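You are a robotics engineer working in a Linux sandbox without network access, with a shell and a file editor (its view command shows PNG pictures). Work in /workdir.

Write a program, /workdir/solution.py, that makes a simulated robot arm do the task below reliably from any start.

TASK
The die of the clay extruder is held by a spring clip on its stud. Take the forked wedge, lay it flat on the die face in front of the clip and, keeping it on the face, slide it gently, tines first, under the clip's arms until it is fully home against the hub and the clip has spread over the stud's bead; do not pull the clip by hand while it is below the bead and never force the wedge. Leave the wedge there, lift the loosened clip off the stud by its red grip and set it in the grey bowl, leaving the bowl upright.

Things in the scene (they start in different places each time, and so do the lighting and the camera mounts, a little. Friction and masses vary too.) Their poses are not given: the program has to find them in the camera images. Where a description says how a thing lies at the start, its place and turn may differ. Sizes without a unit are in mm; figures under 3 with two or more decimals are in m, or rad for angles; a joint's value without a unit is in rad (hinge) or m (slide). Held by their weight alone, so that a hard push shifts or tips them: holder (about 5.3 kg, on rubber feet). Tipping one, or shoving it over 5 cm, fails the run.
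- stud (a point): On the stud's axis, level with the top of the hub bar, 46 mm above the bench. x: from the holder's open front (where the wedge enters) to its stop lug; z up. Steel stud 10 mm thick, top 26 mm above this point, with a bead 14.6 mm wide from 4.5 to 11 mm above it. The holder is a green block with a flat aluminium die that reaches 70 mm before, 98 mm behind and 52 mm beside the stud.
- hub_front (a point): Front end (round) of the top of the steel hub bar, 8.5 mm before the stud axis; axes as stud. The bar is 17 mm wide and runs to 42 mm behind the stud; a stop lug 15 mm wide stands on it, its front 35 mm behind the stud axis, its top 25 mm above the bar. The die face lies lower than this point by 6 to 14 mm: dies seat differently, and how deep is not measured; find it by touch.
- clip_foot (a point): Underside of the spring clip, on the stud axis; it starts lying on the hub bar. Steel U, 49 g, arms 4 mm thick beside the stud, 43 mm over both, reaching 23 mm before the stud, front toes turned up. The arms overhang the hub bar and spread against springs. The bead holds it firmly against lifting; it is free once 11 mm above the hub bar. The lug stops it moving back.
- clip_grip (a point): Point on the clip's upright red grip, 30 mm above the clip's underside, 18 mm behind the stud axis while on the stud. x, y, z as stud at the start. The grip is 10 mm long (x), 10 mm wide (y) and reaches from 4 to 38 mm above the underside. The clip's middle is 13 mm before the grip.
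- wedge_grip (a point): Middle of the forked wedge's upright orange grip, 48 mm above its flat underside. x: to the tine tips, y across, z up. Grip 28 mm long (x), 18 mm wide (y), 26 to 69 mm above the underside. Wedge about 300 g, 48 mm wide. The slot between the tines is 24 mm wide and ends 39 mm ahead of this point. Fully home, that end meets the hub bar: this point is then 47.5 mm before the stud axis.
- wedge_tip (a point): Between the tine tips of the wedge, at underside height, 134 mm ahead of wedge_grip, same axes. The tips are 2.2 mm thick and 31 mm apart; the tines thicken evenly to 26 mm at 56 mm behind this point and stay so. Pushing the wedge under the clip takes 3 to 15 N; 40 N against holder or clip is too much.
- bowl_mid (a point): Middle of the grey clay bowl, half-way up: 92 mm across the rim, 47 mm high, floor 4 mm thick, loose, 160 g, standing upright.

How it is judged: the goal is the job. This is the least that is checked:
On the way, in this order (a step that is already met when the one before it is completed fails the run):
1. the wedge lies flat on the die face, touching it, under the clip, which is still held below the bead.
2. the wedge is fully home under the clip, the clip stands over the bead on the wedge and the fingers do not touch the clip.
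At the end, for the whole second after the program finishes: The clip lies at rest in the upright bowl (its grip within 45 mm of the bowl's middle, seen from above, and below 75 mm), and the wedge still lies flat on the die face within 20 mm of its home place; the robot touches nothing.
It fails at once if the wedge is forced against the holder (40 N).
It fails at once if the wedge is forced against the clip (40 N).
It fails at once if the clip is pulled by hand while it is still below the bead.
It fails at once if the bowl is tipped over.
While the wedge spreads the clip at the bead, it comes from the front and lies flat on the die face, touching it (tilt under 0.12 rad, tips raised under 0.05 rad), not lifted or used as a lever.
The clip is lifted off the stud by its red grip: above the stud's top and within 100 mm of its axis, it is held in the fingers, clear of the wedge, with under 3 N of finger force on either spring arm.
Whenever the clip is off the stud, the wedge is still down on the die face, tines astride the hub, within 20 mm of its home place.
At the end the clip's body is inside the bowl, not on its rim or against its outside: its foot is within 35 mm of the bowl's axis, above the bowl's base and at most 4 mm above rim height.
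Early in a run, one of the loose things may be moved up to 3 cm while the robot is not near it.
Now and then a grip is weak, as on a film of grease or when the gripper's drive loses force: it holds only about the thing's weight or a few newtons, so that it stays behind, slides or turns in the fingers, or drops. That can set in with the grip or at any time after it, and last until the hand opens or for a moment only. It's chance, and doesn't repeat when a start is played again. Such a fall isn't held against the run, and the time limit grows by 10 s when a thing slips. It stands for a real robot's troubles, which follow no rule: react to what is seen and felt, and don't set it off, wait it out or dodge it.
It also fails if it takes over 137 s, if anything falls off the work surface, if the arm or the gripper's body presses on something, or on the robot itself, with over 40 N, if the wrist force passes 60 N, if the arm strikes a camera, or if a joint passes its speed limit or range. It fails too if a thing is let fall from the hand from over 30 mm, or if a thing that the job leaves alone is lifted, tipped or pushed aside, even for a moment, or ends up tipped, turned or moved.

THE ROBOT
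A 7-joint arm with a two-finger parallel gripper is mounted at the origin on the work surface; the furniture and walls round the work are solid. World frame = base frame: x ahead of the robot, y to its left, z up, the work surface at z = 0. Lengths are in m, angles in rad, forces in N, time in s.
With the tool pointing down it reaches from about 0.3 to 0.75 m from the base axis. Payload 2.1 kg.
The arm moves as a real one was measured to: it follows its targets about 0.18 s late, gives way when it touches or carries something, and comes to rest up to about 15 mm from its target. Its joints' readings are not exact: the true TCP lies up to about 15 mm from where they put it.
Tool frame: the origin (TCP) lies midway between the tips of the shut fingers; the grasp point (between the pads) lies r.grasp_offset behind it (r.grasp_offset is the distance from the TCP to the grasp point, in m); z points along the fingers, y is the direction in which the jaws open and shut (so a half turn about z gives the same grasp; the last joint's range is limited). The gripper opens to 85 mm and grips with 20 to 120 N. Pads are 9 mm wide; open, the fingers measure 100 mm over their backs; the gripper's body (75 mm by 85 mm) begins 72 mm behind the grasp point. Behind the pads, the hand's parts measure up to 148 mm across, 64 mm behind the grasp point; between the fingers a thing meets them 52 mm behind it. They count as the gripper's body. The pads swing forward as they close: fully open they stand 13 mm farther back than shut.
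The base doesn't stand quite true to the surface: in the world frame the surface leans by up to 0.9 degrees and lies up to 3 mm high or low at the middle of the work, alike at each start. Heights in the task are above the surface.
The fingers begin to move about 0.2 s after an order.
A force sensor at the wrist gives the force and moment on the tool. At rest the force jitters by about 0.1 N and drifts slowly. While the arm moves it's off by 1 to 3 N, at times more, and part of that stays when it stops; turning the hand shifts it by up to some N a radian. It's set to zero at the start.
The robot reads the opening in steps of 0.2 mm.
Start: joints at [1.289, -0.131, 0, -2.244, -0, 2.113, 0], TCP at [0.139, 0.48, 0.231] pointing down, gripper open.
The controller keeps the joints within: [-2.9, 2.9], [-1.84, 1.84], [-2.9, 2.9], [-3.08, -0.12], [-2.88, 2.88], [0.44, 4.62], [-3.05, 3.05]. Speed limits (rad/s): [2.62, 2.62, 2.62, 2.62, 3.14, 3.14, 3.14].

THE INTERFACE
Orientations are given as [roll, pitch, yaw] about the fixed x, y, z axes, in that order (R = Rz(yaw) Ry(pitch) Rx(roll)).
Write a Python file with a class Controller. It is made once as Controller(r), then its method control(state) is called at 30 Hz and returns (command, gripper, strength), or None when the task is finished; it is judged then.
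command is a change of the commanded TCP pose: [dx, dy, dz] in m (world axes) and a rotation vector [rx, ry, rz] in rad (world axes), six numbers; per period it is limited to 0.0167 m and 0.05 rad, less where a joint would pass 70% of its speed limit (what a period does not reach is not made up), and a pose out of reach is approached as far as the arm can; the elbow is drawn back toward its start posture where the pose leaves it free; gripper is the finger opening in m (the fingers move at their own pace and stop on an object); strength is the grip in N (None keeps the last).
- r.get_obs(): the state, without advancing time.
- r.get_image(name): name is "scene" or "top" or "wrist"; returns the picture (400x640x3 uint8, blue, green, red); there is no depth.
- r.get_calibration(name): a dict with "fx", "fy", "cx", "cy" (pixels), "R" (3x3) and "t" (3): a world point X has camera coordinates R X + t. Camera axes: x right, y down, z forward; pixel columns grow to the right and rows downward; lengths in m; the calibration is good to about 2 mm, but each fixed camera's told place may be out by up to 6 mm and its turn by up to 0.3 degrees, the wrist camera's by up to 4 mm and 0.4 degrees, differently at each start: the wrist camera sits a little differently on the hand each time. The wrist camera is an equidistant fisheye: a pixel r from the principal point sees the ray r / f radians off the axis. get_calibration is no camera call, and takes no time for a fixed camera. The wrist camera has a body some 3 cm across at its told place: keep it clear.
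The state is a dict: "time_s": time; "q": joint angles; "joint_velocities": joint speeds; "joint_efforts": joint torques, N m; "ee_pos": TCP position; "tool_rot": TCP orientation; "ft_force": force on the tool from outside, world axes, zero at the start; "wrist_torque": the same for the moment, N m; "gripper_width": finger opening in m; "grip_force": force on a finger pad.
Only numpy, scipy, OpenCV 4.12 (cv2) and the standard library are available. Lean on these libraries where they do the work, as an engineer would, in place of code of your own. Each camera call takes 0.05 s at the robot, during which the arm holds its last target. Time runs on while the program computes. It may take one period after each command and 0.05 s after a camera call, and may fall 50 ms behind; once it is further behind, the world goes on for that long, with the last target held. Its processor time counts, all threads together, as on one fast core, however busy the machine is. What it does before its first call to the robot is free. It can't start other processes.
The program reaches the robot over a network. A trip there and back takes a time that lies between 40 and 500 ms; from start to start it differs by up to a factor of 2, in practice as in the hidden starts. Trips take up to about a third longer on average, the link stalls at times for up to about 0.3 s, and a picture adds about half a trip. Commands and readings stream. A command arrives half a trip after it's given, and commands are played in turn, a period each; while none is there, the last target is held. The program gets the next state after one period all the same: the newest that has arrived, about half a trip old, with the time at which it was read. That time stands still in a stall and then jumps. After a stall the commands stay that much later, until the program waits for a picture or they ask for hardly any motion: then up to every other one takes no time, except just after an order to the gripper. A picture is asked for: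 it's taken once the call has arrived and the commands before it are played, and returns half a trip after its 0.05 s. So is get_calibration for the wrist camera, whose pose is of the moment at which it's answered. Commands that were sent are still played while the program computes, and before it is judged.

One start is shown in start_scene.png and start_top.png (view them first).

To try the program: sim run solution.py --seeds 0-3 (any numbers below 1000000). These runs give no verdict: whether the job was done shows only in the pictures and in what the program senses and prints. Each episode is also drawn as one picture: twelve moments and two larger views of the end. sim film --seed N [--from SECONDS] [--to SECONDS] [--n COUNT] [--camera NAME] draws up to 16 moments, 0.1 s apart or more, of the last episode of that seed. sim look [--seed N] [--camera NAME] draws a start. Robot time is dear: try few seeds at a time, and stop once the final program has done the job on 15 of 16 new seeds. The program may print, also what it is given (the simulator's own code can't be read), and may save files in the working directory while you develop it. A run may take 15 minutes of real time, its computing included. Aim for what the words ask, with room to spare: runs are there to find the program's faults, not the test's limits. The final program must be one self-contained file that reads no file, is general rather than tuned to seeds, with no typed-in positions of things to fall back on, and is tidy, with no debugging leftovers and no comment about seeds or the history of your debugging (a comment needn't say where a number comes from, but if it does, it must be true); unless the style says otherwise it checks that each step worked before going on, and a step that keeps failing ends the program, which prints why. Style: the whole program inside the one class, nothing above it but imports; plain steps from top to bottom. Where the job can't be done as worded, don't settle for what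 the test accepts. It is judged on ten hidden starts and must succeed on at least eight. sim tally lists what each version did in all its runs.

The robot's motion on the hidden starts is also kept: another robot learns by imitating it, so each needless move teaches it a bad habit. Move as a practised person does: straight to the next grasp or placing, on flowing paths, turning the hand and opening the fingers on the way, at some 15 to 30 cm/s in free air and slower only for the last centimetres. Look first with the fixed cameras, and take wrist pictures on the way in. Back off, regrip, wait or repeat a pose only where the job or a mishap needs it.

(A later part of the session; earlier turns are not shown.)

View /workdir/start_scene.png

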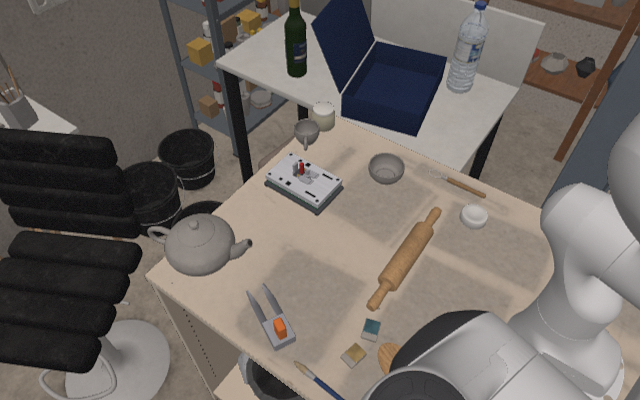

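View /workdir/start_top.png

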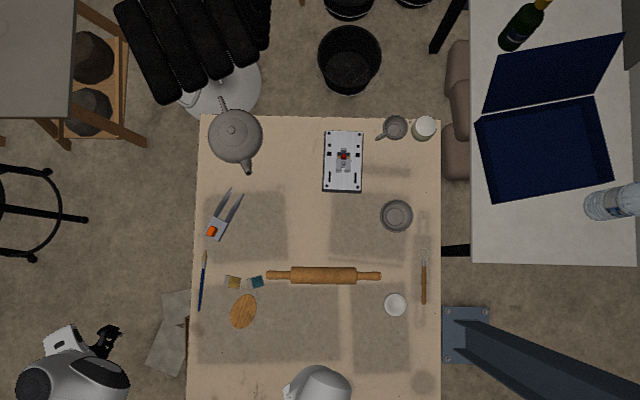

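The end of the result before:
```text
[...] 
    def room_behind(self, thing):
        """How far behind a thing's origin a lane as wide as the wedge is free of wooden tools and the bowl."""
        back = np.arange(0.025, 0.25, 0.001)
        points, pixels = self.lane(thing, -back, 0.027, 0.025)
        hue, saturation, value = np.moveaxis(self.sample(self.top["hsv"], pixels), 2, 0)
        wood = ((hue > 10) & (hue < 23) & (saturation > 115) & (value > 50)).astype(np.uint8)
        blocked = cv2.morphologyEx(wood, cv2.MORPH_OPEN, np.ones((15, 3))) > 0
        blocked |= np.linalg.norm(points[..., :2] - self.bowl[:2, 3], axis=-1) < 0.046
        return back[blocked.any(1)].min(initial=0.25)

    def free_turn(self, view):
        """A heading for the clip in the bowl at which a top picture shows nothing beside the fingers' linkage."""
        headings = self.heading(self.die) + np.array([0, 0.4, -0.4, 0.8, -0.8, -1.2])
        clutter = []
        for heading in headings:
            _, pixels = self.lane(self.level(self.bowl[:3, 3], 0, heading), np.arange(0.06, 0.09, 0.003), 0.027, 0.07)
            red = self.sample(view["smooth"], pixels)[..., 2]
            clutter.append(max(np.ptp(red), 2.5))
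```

```bash
cd /workdir && md5sum solution.py && sim run solution.py --seeds 200-203 | tee fin_1.txt
```

```text
6201a946011e2b386c339dfc20ac4d0f  solution.py
seed 200: ran (30.47 s, 0.63 s of it while the program computed)
  peaks (forces smoothed over 0.04 s; joint_speed as a share of its limit): {'wrist_N': 14.56, 'joint_speed': 0.3}
  printed:
    Done: the clip is in the bowl.
seed 201: ran (26.67 s, 0.65 s of it while the program computed)
  peaks (forces smoothed over 0.04 s; joint_speed as a share of its limit): {'wrist_N': 12.83, 'joint_speed': 0.24}
  printed:
    Done: the clip is in the bowl.
seed 202: ran (27.89 s, 0.65 s of it while the program computed)
  peaks (forces smoothed over 0.04 s; joint_speed as a share of its limit): {'wrist_N': 13.88, 'joint_speed': 0.31}
  printed:
    Done: the clip is in the bowl.
seed 203: ran (27.15 s, 0.65 s of it while the program computed)
  peaks (forces smoothed over 0.04 s; joint_speed as a share of its limit): {'wrist_N': 15.14, 'joint_speed': 0.31}
  printed:
    Done: the clip is in the bowl.
seed 200 drawn, picture: /workdir/pics/film_41_200.png
seed 201 drawn, picture: /workdir/pics/film_41_201.png
seed 202 drawn, picture: /workdir/pics/film_41_202.png
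seed 203 drawn, picture: /workdir/pics/film_41_203.png
4 run
```

View /workdir/pics/film_41_200.png

```bash
cd /workdir && sim run solution.py --seeds 204-207 | tee fin_2.txt | sed 's/(forces.*limit)//'
```

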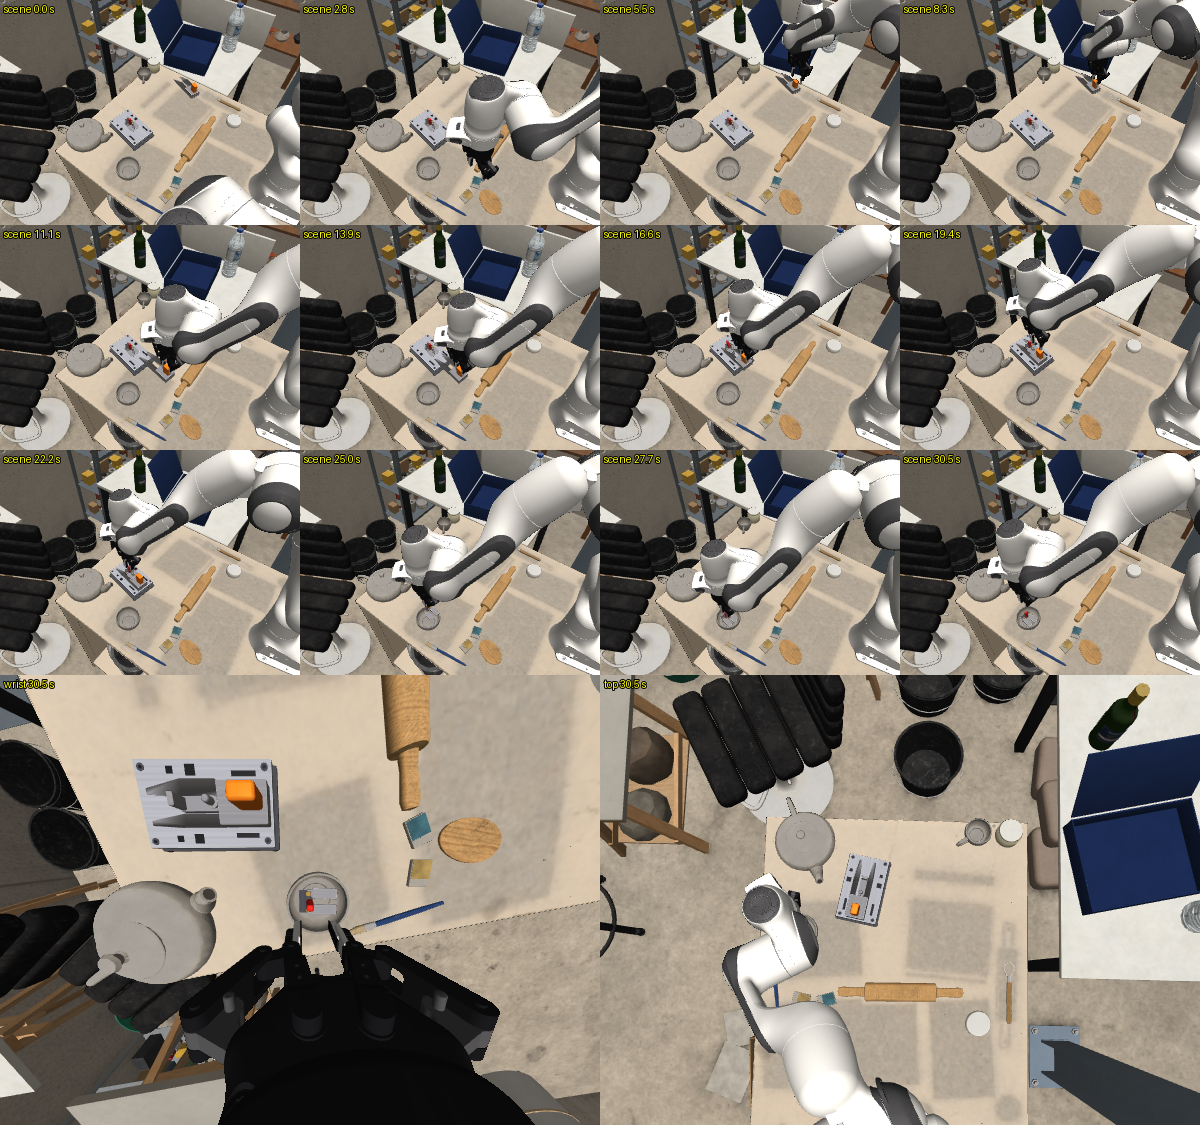

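```text
seed 204: ran (28.61 s, 0.64 s of it while the program computed)
  peaks : {'wrist_N': 11.46, 'joint_speed': 0.33}
  printed:
    Done: the clip is in the bowl.
seed 205: ran (28.62 s, 0.66 s of it while the program computed)
  peaks : {'wrist_N': 16.02, 'joint_speed': 0.22}
  printed:
    Done: the clip is in the bowl.
seed 206: ran (28.14 s, 0.7 s of it while the program computed)
  peaks : {'wrist_N': 11.82, 'joint_speed': 0.34}
  printed:
    Done: the clip is in the bowl.
seed 207: ran (26.77 s, 0.65 s of it while the program computed)
  peaks : {'wrist_N': 14.16, 'joint_speed': 0.32}
  printed:
    Done: the clip is in the bowl.
seed 204 drawn, picture: /workdir/pics/film_45_204.png
seed 205 drawn, picture: /workdir/pics/film_45_205.png
seed 206 drawn, picture: /workdir/pics/film_45_206.png
seed 207 drawn, picture: /workdir/pics/film_45_207.png
4 run
```

```bash
cd /workdir && sim run solution.py --seeds 208-211 | tee fin_3.txt | sed 's/(forces.*limit)//'
```

```text
seed 208: ran (28.72 s, 0.65 s of it while the program computed)
  peaks : {'wrist_N': 13.73, 'joint_speed': 0.22}
  printed:
    Done: the clip is in the bowl.
seed 209: ran (28.04 s, 0.62 s of it while the program computed)
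  peaks : {'wrist_N': 12.96, 'joint_speed': 0.26}
  printed:
    Done: the clip is in the bowl.
seed 210: ran (26.77 s, 0.64 s of it while the program computed)
  peaks : {'wrist_N': 11.51, 'joint_speed': 0.34}
  printed:
    Done: the clip is in the bowl.
seed 211: ran (29.33 s, 0.69 s of it while the program computed)
  peaks : {'wrist_N': 17.36, 'joint_speed': 0.26}
  printed:
    Done: the clip is in the bowl.
seed 208 drawn, picture: /workdir/pics/film_49_208.png
seed 209 drawn, picture: /workdir/pics/film_49_209.png
seed 210 drawn, picture: /workdir/pics/film_49_210.png
seed 211 drawn, picture: /workdir/pics/film_49_211.png
4 run
```

```bash
cd /workdir && sim run solution.py --seeds 212-215 | tee fin_4.txt | sed 's/(forces.*limit)//'; python3 - <<'E'
import cv2,glob,numpy as np
ims=[]
for s in range(200,216):
    im=cv2.imread(glob.glob(f'pics/film_*_{s}.png')[-1]);ims.append(cv2.putText(im[675:1075,0:480].copy(),str(s),(380,30),0,1,(0,0,255),2))
cv2.imwrite('m.png',np.vstack([np.hstack(ims[i:i+4]) for i in range(0,16,4)]))
E
```

View /workdir/m.png

```text
seed 212: ran (28.35 s, 0.6 s of it while the program computed)
  peaks : {'wrist_N': 15.95, 'joint_speed': 0.27}
  printed:
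    Done: the clip is in the bowl.
seed 213: ran (26.02 s, 0.61 s of it while the program computed)
  peaks : {'wrist_N': 15.08, 'joint_speed': 0.38}
  printed:
    Done: the clip is in the bowl.
seed 214: ran (27.75 s, 0.62 s of it while the program computed)
  peaks : {'wrist_N': 14.58, 'joint_speed': 0.44}
  printed:
    Done: the clip is in the bowl.
seed 215: ran (28.62 s, 0.71 s of it while the program computed)
  peaks : {'wrist_N': 15.96, 'joint_speed': 0.27}
  printed:
    Done: the clip is in the bowl.
seed 212 drawn, picture: /workdir/pics/film_53_212.png
seed 213 drawn, picture: /workdir/pics/film_53_213.png
seed 214 drawn, picture: /workdir/pics/film_53_214.png
seed 215 drawn, picture: /workdir/pics/film_53_215.png
4 run
```

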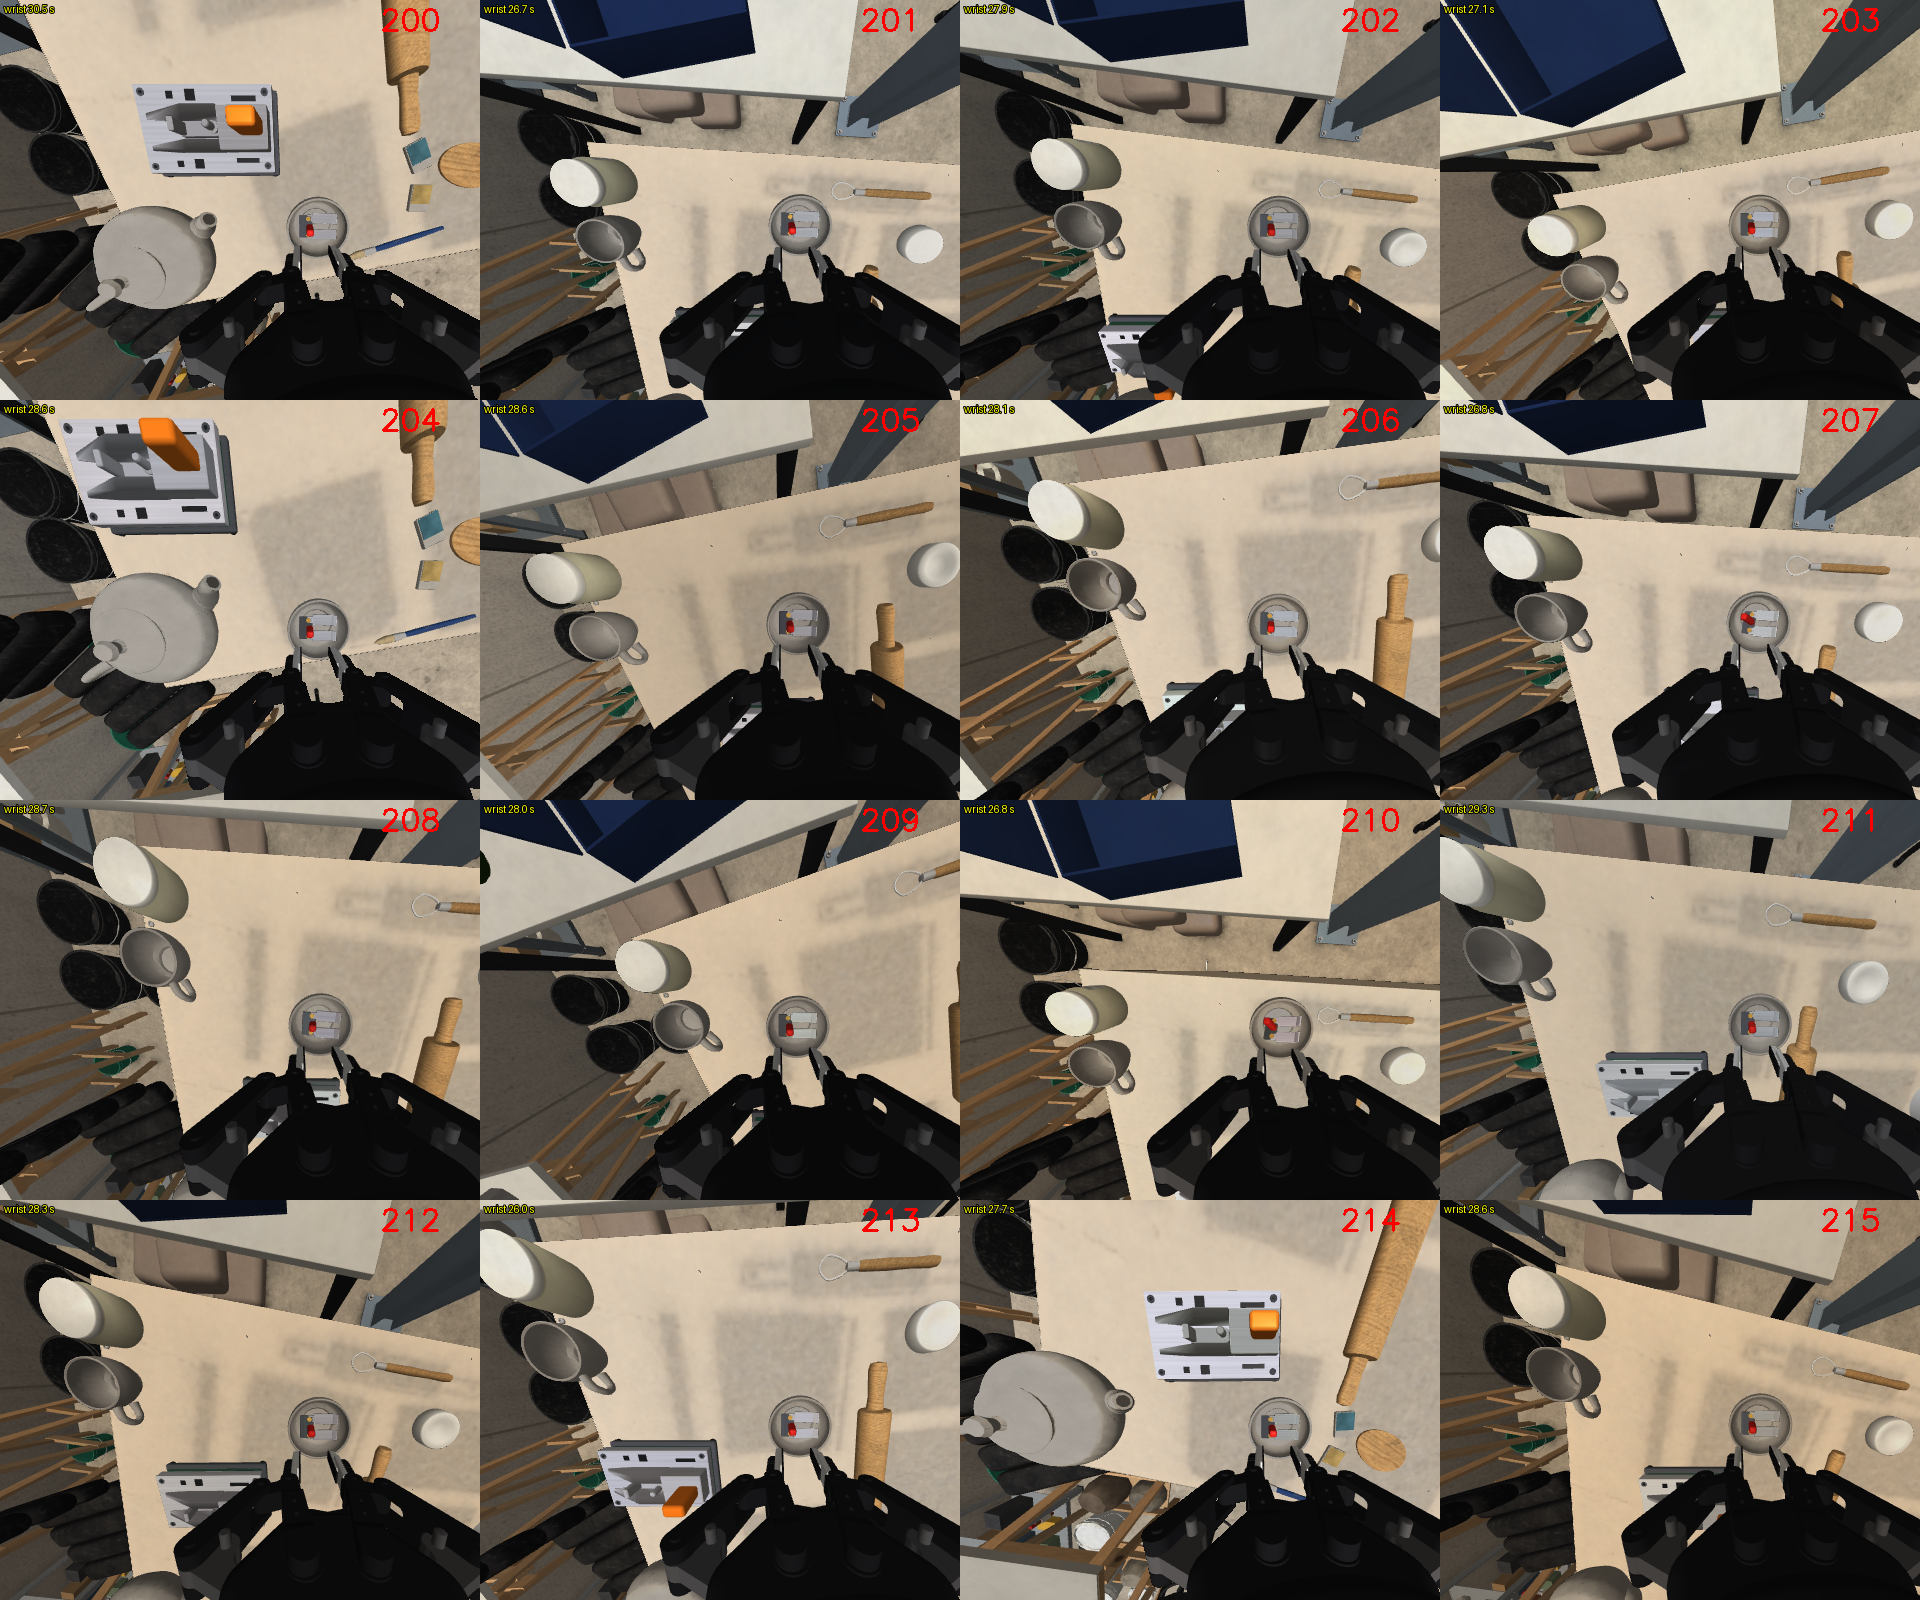

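```bash
cd /workdir && python3 - <<'E'
import cv2,glob,numpy as np,subprocess,re
ims=[]
for s in range(200,216):
    o=subprocess.run(f'sim look --seed {s} --camera top',shell=True,capture_output=True,text=True).stdout;a=cv2.imread(re.findall(r'/\S+\.png',o)[0])
    b=cv2.imread(glob.glob(f'pics/film_*_{s}.png')[-1])[675:,600:]
    if s==200: print(o,a.shape,b.shape)
    a=cv2.resize(a,(b.shape[1],b.shape[0]),interpolation=cv2.INTER_AREA)
    ims.append(cv2.putText(np.hstack([a[130:380,160:450],b[130:380,160:450]]),str(s),(5,25),0,.9,(0,0,255),2))
cv2.imwrite('m.png',np.vstack([np.hstack(ims[i:i+3]) if i<15 else np.hstack([ims[15],ims[0]*0,ims[0]*0]) for i in range(0,16,3)]))
E
sim tally
```

View /workdir/m.png

```text
picture: /workdir/pics/look_117.png
 (400, 640, 3) (450, 600, 3)
versions 1-9: 21 runs
version 10, devf_111.py: 1 runs, on seeds 111; peak wrist force 11 N, highest fall 43 mm, largest shift of a thing to be left alone 0 mm
version 11, devf_113.py: 1 runs, on seeds 113; peak wrist force 16 N, highest fall 92 mm, largest shift of a thing to be left alone 0 mm
version 12, devf_112.py: 1 runs, on seeds 112; peak wrist force 16 N, highest fall 1 mm, largest shift of a thing to be left alone 0 mm
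version 13, devf_114.py: 1 runs, on seeds 114; peak wrist force 26 N, highest fall 0 mm, largest shift of a thing to be left alone 0 mm
version 14, devf_115.py: 1 runs, on seeds 115; peak wrist force 14 N, highest fall 1 mm, largest shift of a thing to be left alone 0 mm
version 15, dev.py: 1 runs, on seeds 32; peak wrist force 14 N, highest fall 1 mm, largest shift of a thing to be left alone 0 mm
version 16, dev.py: 3 runs, on seeds 120-122; peak wrist force 16 N, highest fall 1 mm, largest shift of a thing to be left alone 0 mm
version 17, devf_114.py: 1 runs, on seeds 114; peak wrist force 26 N, highest fall 1 mm, largest shift of a thing to be left alone 0 mm
version 18, dev.py: 4 runs, on seeds 130-133; peak wrist force 15 N, highest fall 2 mm, largest shift of a thing to be left alone 0 mm
version 19, devf_134.py: 1 runs, on seeds 134; peak wrist force 14 N, highest fall 1 mm, largest shift of a thing to be left alone 0 mm
version 20, devf_135.py: 1 runs, on seeds 135; peak wrist force 15 N, highest fall 22 mm, largest shift of a thing to be left alone 0 mm
version 21, solution.py as it stands: 16 runs, on seeds 200-215; peak wrist force 17 N, highest fall 2 mm, largest shift of a thing to be left alone 0 mm
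```

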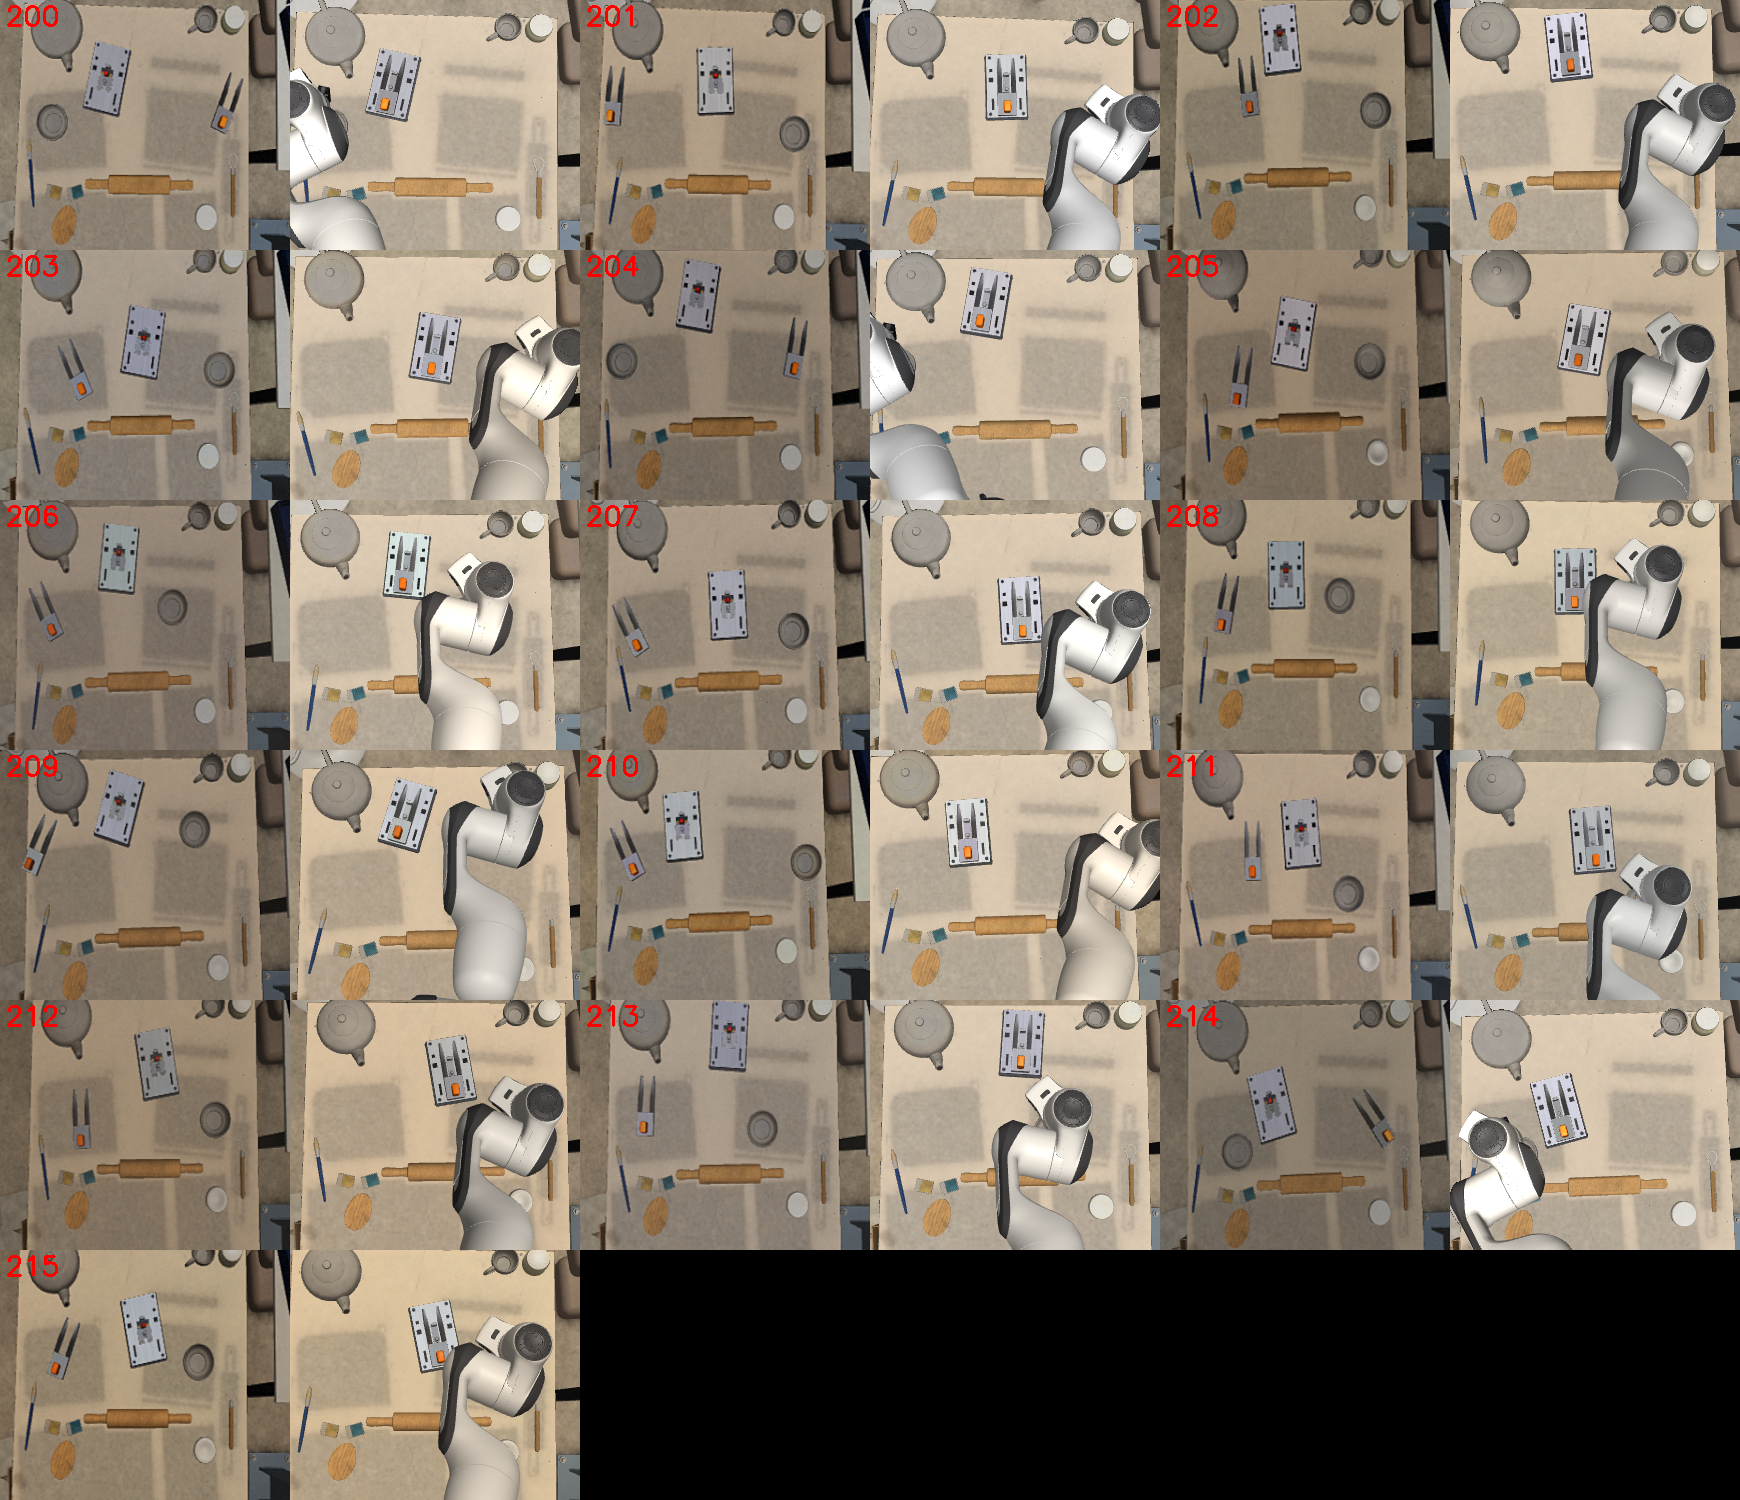

